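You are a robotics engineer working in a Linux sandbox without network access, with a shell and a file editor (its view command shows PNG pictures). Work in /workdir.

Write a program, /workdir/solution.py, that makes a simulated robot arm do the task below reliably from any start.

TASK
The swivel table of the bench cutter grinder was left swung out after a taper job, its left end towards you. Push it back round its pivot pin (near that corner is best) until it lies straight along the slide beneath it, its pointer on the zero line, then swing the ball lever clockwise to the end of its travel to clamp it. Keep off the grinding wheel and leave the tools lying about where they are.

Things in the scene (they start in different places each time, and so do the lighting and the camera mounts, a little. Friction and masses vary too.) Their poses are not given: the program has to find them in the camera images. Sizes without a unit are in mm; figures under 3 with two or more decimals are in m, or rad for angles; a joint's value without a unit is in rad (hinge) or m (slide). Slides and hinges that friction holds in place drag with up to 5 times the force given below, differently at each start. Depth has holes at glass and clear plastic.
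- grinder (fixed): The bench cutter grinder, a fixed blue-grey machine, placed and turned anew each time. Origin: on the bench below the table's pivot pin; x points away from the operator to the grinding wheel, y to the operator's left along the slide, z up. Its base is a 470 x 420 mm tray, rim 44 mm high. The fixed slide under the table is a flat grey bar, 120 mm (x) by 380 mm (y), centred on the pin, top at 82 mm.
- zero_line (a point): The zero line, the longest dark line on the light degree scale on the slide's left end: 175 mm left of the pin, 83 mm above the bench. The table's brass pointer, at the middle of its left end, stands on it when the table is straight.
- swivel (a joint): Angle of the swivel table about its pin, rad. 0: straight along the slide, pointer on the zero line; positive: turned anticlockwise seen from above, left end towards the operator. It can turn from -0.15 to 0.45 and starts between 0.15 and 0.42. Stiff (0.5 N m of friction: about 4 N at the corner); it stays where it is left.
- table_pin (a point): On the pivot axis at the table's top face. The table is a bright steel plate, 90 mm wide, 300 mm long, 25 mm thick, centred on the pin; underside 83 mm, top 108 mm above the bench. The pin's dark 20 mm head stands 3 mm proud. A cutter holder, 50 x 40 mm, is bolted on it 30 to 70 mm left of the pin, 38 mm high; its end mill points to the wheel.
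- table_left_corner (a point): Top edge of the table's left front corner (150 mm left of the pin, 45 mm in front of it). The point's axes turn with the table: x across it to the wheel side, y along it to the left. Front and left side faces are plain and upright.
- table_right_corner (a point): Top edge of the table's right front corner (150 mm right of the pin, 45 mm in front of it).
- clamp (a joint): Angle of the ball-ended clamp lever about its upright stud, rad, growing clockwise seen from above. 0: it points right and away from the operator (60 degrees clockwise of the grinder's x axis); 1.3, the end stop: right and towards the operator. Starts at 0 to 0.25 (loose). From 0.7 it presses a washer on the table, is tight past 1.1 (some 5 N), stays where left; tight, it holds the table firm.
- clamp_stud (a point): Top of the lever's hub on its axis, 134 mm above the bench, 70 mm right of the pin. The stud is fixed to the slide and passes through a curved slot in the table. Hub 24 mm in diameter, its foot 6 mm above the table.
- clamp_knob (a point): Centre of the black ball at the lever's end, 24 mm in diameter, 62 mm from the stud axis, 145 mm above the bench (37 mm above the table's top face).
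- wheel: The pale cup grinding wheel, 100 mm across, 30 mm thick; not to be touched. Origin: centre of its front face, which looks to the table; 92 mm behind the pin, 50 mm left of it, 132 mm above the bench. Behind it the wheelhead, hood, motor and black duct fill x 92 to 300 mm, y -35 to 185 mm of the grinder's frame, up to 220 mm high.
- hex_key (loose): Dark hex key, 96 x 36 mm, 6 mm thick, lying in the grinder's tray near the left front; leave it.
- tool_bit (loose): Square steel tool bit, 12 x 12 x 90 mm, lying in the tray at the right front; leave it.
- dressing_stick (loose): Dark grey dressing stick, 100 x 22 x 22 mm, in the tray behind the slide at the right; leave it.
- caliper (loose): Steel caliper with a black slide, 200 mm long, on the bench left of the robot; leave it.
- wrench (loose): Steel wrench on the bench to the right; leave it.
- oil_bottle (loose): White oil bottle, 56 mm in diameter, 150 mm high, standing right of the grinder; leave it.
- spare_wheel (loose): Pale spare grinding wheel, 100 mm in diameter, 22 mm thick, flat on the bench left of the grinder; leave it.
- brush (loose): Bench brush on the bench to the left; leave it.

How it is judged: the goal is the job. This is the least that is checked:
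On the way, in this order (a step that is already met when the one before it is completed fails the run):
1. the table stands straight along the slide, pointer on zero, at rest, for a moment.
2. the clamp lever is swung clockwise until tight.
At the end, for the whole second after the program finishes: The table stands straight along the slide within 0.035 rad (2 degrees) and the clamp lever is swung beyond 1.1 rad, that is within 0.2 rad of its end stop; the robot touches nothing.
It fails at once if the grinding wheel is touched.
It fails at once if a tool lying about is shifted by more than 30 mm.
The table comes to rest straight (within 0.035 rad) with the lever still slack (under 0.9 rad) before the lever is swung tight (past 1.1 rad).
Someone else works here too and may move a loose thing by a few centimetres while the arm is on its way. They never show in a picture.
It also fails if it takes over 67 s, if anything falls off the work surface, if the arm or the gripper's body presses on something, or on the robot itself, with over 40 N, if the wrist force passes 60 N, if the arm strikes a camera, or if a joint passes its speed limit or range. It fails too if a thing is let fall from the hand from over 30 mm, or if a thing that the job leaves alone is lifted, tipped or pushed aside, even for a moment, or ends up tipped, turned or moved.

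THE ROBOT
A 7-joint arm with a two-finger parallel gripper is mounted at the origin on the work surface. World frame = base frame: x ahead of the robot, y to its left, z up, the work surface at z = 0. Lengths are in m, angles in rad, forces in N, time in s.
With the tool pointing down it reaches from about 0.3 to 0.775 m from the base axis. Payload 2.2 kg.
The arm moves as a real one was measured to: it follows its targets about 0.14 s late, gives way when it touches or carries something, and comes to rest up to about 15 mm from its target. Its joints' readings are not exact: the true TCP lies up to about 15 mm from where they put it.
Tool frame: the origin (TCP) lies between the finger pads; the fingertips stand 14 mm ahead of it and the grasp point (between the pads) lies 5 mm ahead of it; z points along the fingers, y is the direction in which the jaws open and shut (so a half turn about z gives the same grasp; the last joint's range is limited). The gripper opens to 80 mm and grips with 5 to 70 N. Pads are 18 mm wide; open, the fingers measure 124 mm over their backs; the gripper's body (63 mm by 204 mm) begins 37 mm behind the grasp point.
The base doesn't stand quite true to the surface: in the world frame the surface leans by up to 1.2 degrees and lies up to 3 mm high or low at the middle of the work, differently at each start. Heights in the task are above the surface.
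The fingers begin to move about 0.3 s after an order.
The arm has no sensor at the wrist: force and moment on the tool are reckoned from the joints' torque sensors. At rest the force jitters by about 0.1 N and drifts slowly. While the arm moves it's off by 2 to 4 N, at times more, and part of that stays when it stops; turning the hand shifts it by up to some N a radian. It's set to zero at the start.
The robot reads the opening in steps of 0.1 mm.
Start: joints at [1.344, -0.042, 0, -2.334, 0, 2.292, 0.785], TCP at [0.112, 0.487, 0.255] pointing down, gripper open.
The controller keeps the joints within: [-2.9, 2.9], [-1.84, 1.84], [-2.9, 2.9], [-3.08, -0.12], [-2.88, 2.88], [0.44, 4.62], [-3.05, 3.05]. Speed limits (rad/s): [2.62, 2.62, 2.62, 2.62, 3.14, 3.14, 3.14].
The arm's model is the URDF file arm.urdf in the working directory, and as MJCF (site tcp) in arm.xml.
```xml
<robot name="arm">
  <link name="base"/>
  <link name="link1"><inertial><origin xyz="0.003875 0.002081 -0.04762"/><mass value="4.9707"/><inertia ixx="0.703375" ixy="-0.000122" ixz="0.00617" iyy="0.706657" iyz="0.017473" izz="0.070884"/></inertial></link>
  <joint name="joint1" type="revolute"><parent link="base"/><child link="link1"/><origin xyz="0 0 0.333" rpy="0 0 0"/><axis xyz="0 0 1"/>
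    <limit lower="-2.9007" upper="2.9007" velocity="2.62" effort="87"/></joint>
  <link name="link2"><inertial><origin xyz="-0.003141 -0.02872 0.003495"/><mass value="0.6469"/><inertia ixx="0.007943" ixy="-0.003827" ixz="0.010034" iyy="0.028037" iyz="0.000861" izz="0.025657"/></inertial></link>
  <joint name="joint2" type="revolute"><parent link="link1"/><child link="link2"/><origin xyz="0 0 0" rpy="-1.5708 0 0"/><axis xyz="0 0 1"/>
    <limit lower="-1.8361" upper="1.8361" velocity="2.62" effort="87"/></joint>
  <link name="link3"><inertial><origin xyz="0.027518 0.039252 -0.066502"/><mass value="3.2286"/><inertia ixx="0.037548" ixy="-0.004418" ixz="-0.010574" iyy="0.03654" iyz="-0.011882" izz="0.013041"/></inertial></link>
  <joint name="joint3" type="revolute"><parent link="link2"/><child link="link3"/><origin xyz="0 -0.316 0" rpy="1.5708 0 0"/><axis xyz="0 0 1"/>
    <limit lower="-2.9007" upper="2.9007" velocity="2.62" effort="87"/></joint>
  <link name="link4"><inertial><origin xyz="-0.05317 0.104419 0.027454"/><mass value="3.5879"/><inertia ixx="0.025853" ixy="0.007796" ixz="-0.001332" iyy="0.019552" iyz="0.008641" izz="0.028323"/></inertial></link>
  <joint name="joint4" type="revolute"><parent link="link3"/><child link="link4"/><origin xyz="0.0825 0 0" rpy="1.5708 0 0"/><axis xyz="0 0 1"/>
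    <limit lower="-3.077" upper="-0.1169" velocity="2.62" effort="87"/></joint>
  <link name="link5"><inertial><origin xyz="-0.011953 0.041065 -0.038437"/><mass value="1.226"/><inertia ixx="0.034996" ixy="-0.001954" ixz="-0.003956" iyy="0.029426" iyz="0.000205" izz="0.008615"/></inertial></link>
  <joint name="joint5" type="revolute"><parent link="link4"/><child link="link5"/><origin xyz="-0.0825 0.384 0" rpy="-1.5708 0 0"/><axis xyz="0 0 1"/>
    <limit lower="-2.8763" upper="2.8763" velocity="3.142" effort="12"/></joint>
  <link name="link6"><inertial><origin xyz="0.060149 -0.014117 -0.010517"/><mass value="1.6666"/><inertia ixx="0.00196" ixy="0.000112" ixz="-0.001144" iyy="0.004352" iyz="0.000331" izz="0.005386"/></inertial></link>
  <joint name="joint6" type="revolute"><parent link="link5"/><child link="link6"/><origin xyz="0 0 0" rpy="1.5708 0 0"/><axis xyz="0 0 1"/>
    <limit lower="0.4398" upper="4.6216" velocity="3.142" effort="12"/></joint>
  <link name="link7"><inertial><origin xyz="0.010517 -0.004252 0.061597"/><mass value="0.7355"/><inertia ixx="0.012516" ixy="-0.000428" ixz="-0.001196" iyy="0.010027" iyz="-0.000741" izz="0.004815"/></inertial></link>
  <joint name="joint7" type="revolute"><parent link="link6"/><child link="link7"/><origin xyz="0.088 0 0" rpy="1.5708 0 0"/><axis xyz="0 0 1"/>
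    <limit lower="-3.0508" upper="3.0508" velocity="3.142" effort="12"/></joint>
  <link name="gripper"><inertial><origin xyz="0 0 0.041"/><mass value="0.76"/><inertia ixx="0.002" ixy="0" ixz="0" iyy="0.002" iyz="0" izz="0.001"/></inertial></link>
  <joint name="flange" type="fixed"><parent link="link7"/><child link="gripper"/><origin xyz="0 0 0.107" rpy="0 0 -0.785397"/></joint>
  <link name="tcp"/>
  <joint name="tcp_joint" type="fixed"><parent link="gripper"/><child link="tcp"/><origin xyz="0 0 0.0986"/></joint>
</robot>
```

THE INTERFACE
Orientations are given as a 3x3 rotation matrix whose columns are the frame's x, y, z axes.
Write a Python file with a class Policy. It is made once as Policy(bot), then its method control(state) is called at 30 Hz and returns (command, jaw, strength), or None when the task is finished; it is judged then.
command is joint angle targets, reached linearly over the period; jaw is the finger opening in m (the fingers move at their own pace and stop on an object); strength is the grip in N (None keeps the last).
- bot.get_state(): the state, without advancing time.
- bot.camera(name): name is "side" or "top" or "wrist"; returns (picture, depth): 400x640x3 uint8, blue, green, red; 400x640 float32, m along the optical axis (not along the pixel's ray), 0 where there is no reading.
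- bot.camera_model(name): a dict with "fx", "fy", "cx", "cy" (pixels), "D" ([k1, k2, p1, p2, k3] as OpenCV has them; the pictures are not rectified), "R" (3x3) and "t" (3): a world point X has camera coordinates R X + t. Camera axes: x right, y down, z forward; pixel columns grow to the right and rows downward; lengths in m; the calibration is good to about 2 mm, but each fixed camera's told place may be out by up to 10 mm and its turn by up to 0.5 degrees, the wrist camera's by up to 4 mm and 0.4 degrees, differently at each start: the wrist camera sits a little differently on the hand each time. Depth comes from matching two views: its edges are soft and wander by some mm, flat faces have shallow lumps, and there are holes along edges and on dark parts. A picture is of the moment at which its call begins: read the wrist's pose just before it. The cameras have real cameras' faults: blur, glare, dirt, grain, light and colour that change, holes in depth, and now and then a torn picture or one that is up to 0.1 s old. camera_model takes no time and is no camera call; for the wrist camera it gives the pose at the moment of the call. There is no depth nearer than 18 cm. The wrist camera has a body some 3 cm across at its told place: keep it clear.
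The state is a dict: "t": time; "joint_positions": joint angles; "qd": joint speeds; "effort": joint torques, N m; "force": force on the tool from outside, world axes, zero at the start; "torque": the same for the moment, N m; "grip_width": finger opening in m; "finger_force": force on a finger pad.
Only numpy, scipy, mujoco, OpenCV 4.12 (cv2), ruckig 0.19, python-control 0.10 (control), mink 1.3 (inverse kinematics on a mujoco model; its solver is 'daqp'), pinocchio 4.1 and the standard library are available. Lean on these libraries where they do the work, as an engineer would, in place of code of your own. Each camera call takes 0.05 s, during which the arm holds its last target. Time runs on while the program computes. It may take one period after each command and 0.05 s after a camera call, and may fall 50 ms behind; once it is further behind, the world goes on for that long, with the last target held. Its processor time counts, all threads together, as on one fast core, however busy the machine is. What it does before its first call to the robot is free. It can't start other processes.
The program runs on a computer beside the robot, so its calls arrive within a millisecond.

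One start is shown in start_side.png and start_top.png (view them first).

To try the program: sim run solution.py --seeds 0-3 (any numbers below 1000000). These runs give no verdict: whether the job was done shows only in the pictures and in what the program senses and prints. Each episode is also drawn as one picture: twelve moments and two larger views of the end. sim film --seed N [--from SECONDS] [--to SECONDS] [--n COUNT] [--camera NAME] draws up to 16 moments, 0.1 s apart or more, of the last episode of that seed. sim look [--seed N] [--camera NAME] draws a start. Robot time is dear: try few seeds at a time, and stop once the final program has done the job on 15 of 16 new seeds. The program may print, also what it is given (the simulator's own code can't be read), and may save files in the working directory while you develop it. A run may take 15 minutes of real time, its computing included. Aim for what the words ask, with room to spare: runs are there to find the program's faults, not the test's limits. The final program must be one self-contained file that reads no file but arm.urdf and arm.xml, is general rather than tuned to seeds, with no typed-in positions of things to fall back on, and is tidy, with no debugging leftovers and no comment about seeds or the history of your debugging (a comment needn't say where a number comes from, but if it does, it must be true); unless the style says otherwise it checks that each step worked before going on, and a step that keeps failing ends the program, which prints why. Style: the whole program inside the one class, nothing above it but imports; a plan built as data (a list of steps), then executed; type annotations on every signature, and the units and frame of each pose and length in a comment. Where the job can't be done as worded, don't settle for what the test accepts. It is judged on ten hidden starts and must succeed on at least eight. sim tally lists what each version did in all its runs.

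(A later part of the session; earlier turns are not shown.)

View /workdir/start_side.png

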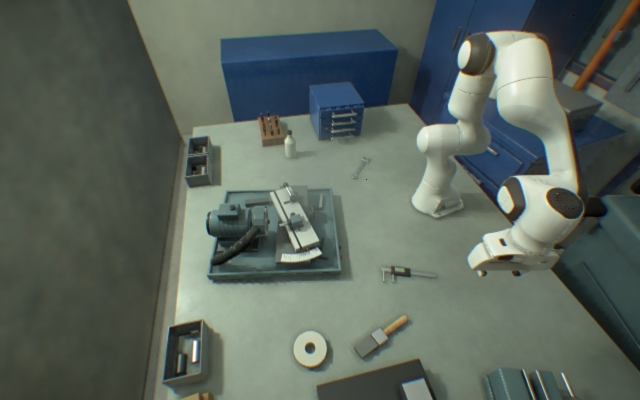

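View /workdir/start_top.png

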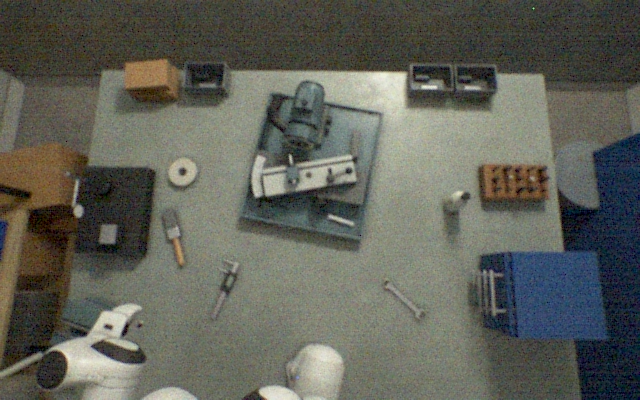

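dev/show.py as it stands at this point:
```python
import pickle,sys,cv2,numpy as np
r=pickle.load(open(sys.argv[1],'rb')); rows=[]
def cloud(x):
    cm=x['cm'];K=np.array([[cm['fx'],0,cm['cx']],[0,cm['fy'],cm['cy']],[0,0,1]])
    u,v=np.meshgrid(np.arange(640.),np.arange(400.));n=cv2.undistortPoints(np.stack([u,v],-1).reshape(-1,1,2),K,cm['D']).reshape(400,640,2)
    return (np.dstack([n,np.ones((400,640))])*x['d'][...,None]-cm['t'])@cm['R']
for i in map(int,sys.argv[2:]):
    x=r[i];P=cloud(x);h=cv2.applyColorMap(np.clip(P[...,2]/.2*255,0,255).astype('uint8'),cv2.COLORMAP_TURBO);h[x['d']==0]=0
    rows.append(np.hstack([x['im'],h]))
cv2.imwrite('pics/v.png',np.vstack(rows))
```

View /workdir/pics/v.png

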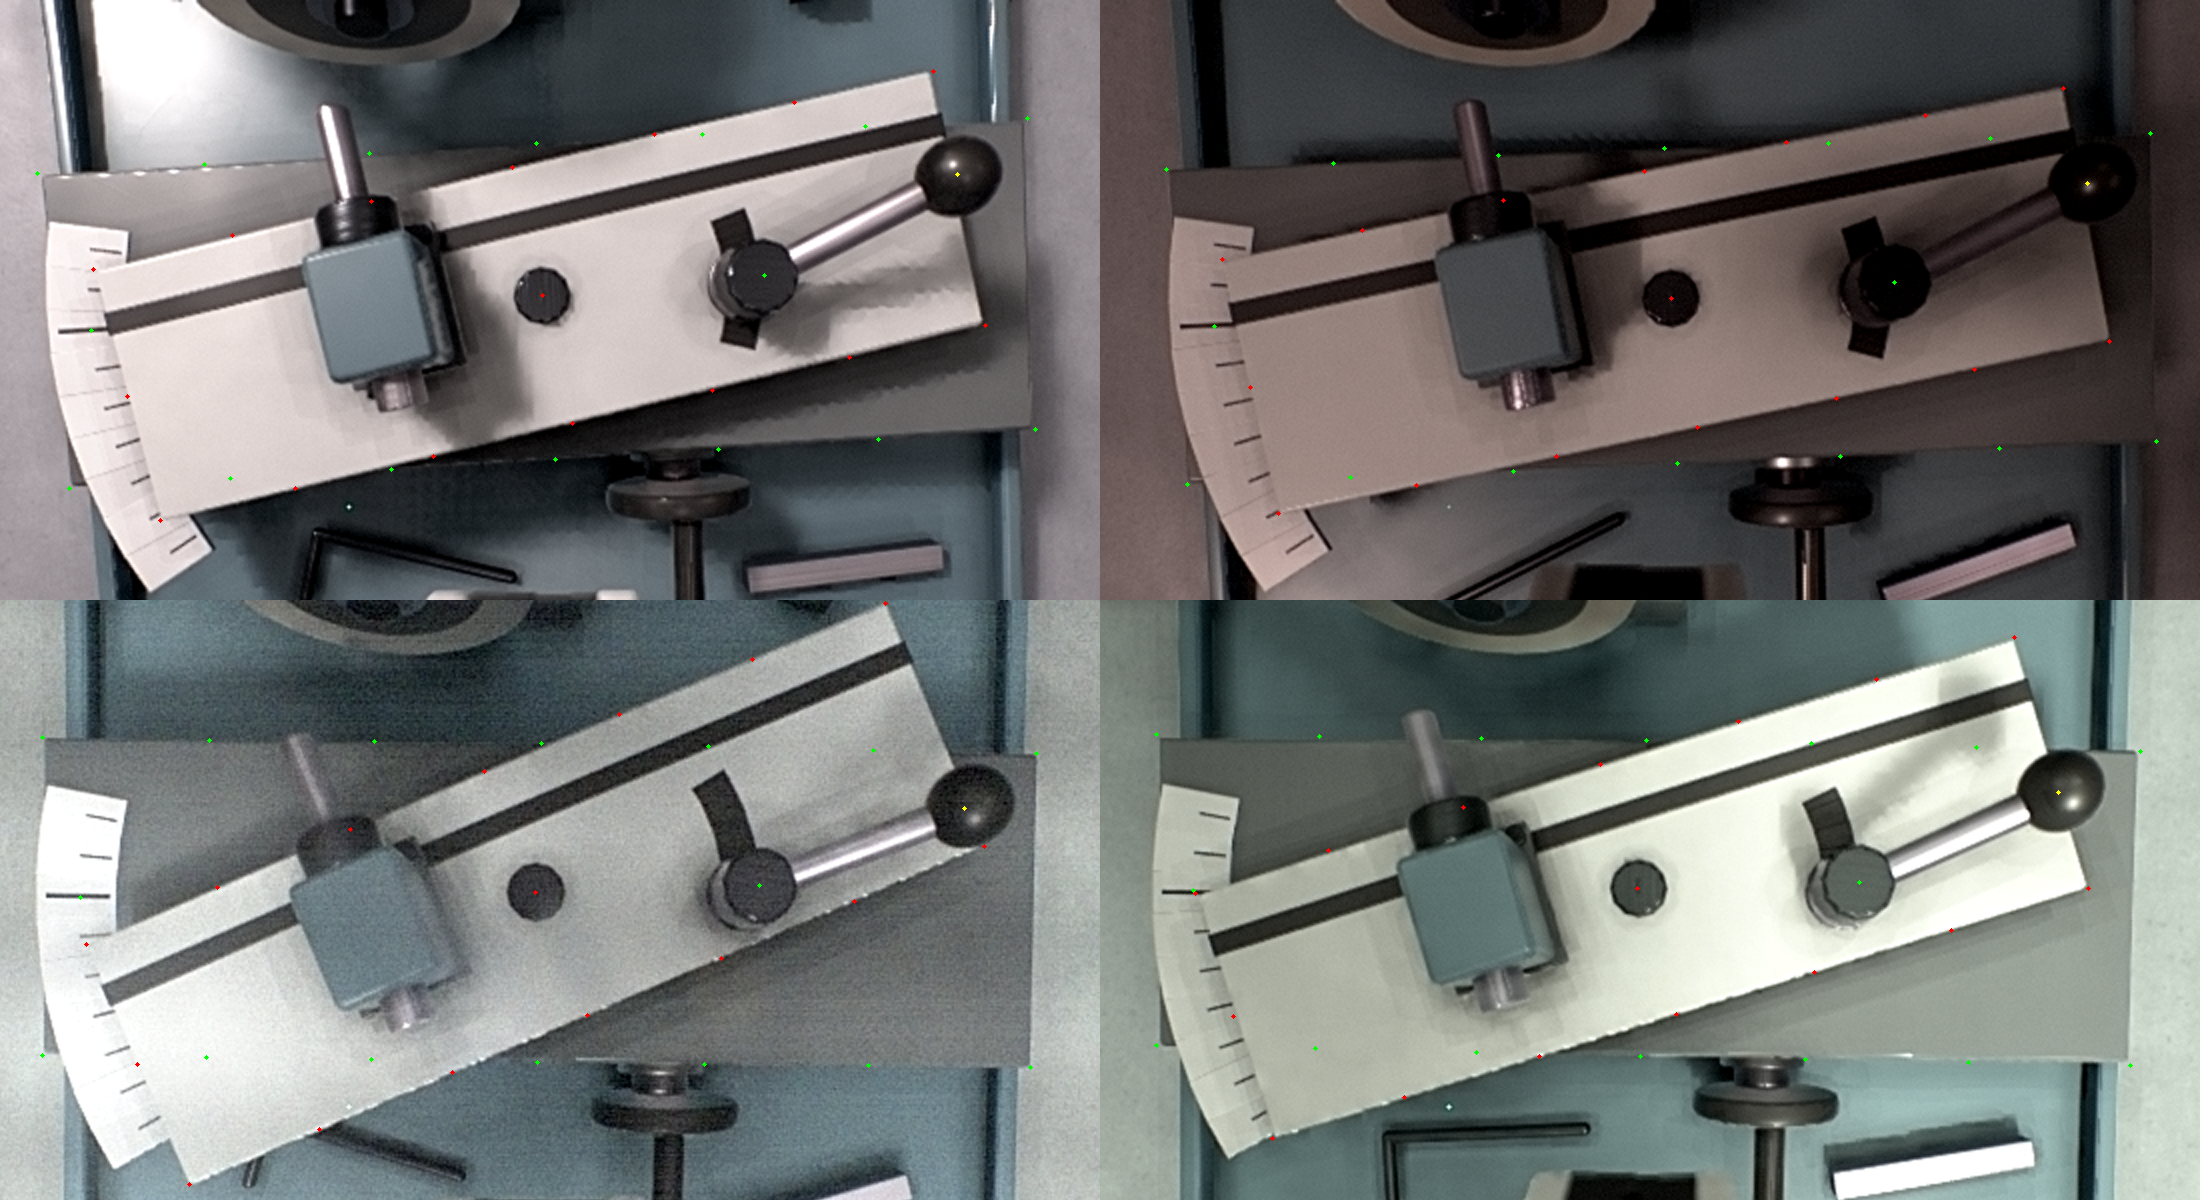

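```bash
cd /workdir; cat > dev/wrap.txt <<'E'

import pickle
Base=Policy
class Spy:
    def __init__(s,b): s.b=b; s.rec=[]
    def get_state(s): return s.b.get_state()
    def camera_model(s,n): s.cm=s.b.camera_model(n); return s.cm
    def camera(s,n):
        im,d=s.b.camera(n); s.rec.append(dict(n=n,cm=s.cm,im=im,d=d)); return im,d
class Policy(Base):
    def __init__(s,bot):
        s.log=[]; s.ctx=None; s.k=0; super().__init__(Spy(bot))
    def read_wrist_picture(s):
        g=s.grinder; r=super().read_wrist_picture(); s.bot.rec[-1].update(r=r,st=s.state,g=g)
        if r is None: print('bad picture')
        return r
    def measure(s):
        yield from super().measure(); print('t %.1f swivel %.4f clamp %.3f'%(s.state['t'],s.swivel,s.clamp),s.grinder[:3,3].round(3),round(np.arctan2(s.grinder[1,0],s.grinder[0,0]),3))
    def sweep(s,*a):
        s.k+=1; s.ctx=(s.k,a); f=s.state['force'].copy(); r=yield from super().sweep(*a); print('  sweep aim %.3f felt %.3f F %.1f'%(a[3],r,np.linalg.norm(s.state['force']-f))); return r
    def push_round(s,*a):
        r=yield from super().push_round(*a); s.ctx=None; return r
    def control(s,st):
        r=super().control(st); s.log.append((st['t'],s.tcp_pose(),s.goals[-1],s.trim.copy(),st['force'].copy(),s.ctx))
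        if r is None:
            n='data/r_%d.pkl'%(abs(s.bot.rec[0]['cm']['t'][0])*1e6); print(n); pickle.dump((s.bot.rec,s.log),open(n,'wb'))
        return r
E
cat > dev/plot.py <<'E'
import pickle,sys,numpy as np
import matplotlib; matplotlib.use('Agg'); import matplotlib.pyplot as plt
fs=sys.argv[1:];f,ax=plt.subplots(3*len(fs),1,figsize=(18,7*len(fs)))
for i,fn in enumerate(fs):
    _,L=pickle.load(open(fn,'rb'));t=[l[0] for l in L]
    ax[3*i].plot(t,[l[4] for l in L]);ax[3*i].set_title(fn);ax[3*i+1].plot(t,[(l[2]-l[1])[:3,3]*1e3 for l in L]);ax[3*i+1].plot(t,[l[3]*1e3 for l in L],':');ax[3*i+1].set_ylim(-25,25)
    o=[]
    for l in L:
        if l[5] is None:o.append([np.nan]*3);continue
        pv,c=l[5][1][:2];s=(np.linalg.inv(pv)@l[1])[:3,3];r=np.hypot(*c[:2,3])
        o.append([(np.angle(complex(*s[:2])/complex(*c[:2,3]))-l[5][1][3])*r*1e3,(np.hypot(*s[:2])-r)*1e3,(s[2]-c[2,3])*1e3])
    ax[3*i+2].plot(t,o);ax[3*i+2].set_ylim(-10,40)
    for a in ax[3*i:3*i+3]:a.grid();a.set_xlim(0,t[-1])
plt.tight_layout();plt.savefig('pics/v.png')
E
cat solution.py dev/wrap.txt > dev/logged.py; sim run dev/logged.py --seeds 0-1; python dev/plot.py $(ls -tr data/r_* | tail -2)
```

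View /workdir/pics/v.png

```text
seed 0: ran (31.95 s, 0.08 s of it while the program computed)
  peaks (forces smoothed over 0.04 s; joint_speed as a share of its limit): {'wrist_N': 24.31, 'joint_speed': 0.53}
  printed:
    t 3.4 swivel 0.3637 clamp 0.226 [ 0.613 -0.045  0.013] -0.283
      sweep aim 0.060 felt 0.062 F 8.4
    t 11.3 swivel 0.0717 clamp 0.221 [ 0.613 -0.045  0.013] -0.283
      sweep aim -0.010 felt -0.008 F 7.2
    t 19.1 swivel 0.0042 clamp 0.223 [ 0.613 -0.045  0.013] -0.283
      sweep aim -1.500 felt -1.270 F 32.3
    t 30.0 swivel 0.0046 clamp 1.296 [ 0.613 -0.045  0.013] -0.283
    t 30.6 swivel 0.0040 clamp 1.302 [ 0.613 -0.045  0.013] -0.283
    Done: table at +0.004 rad, clamp lever at 1.30 rad.
    data/r_19967.pkl
seed 1: ran (34.24 s, 0.07 s of it while the program computed)
  peaks (forces smoothed over 0.04 s; joint_speed as a share of its limit): {'wrist_N': 43.73, 'joint_speed': 0.57}
  printed:
    t 3.4 swivel 0.3066 clamp 0.065 [ 0.597 -0.087  0.008] 0.216
      sweep aim 0.060 felt 0.061 F 8.6
    t 11.2 swivel 0.0710 clamp 0.064 [ 0.597 -0.087  0.008] 0.216
      sweep aim -0.010 felt -0.010 F 8.7
    t 19.0 swivel 0.0021 clamp 0.060 [ 0.597 -0.087  0.008] 0.216
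      sweep aim -1.500 felt -1.303 F 20.6
    t 32.3 swivel 0.0041 clamp 1.300 [ 0.597 -0.087  0.008] 0.216
    t 32.9 swivel 0.0043 clamp 1.298 [ 0.597 -0.087  0.008] 0.216
    Done: table at +0.004 rad, clamp lever at 1.30 rad.
    data/r_17445.pkl
seed 0 drawn, picture: /workdir/pics/film_9_0.png
seed 1 drawn, picture: /workdir/pics/film_9_1.png
2 run
```

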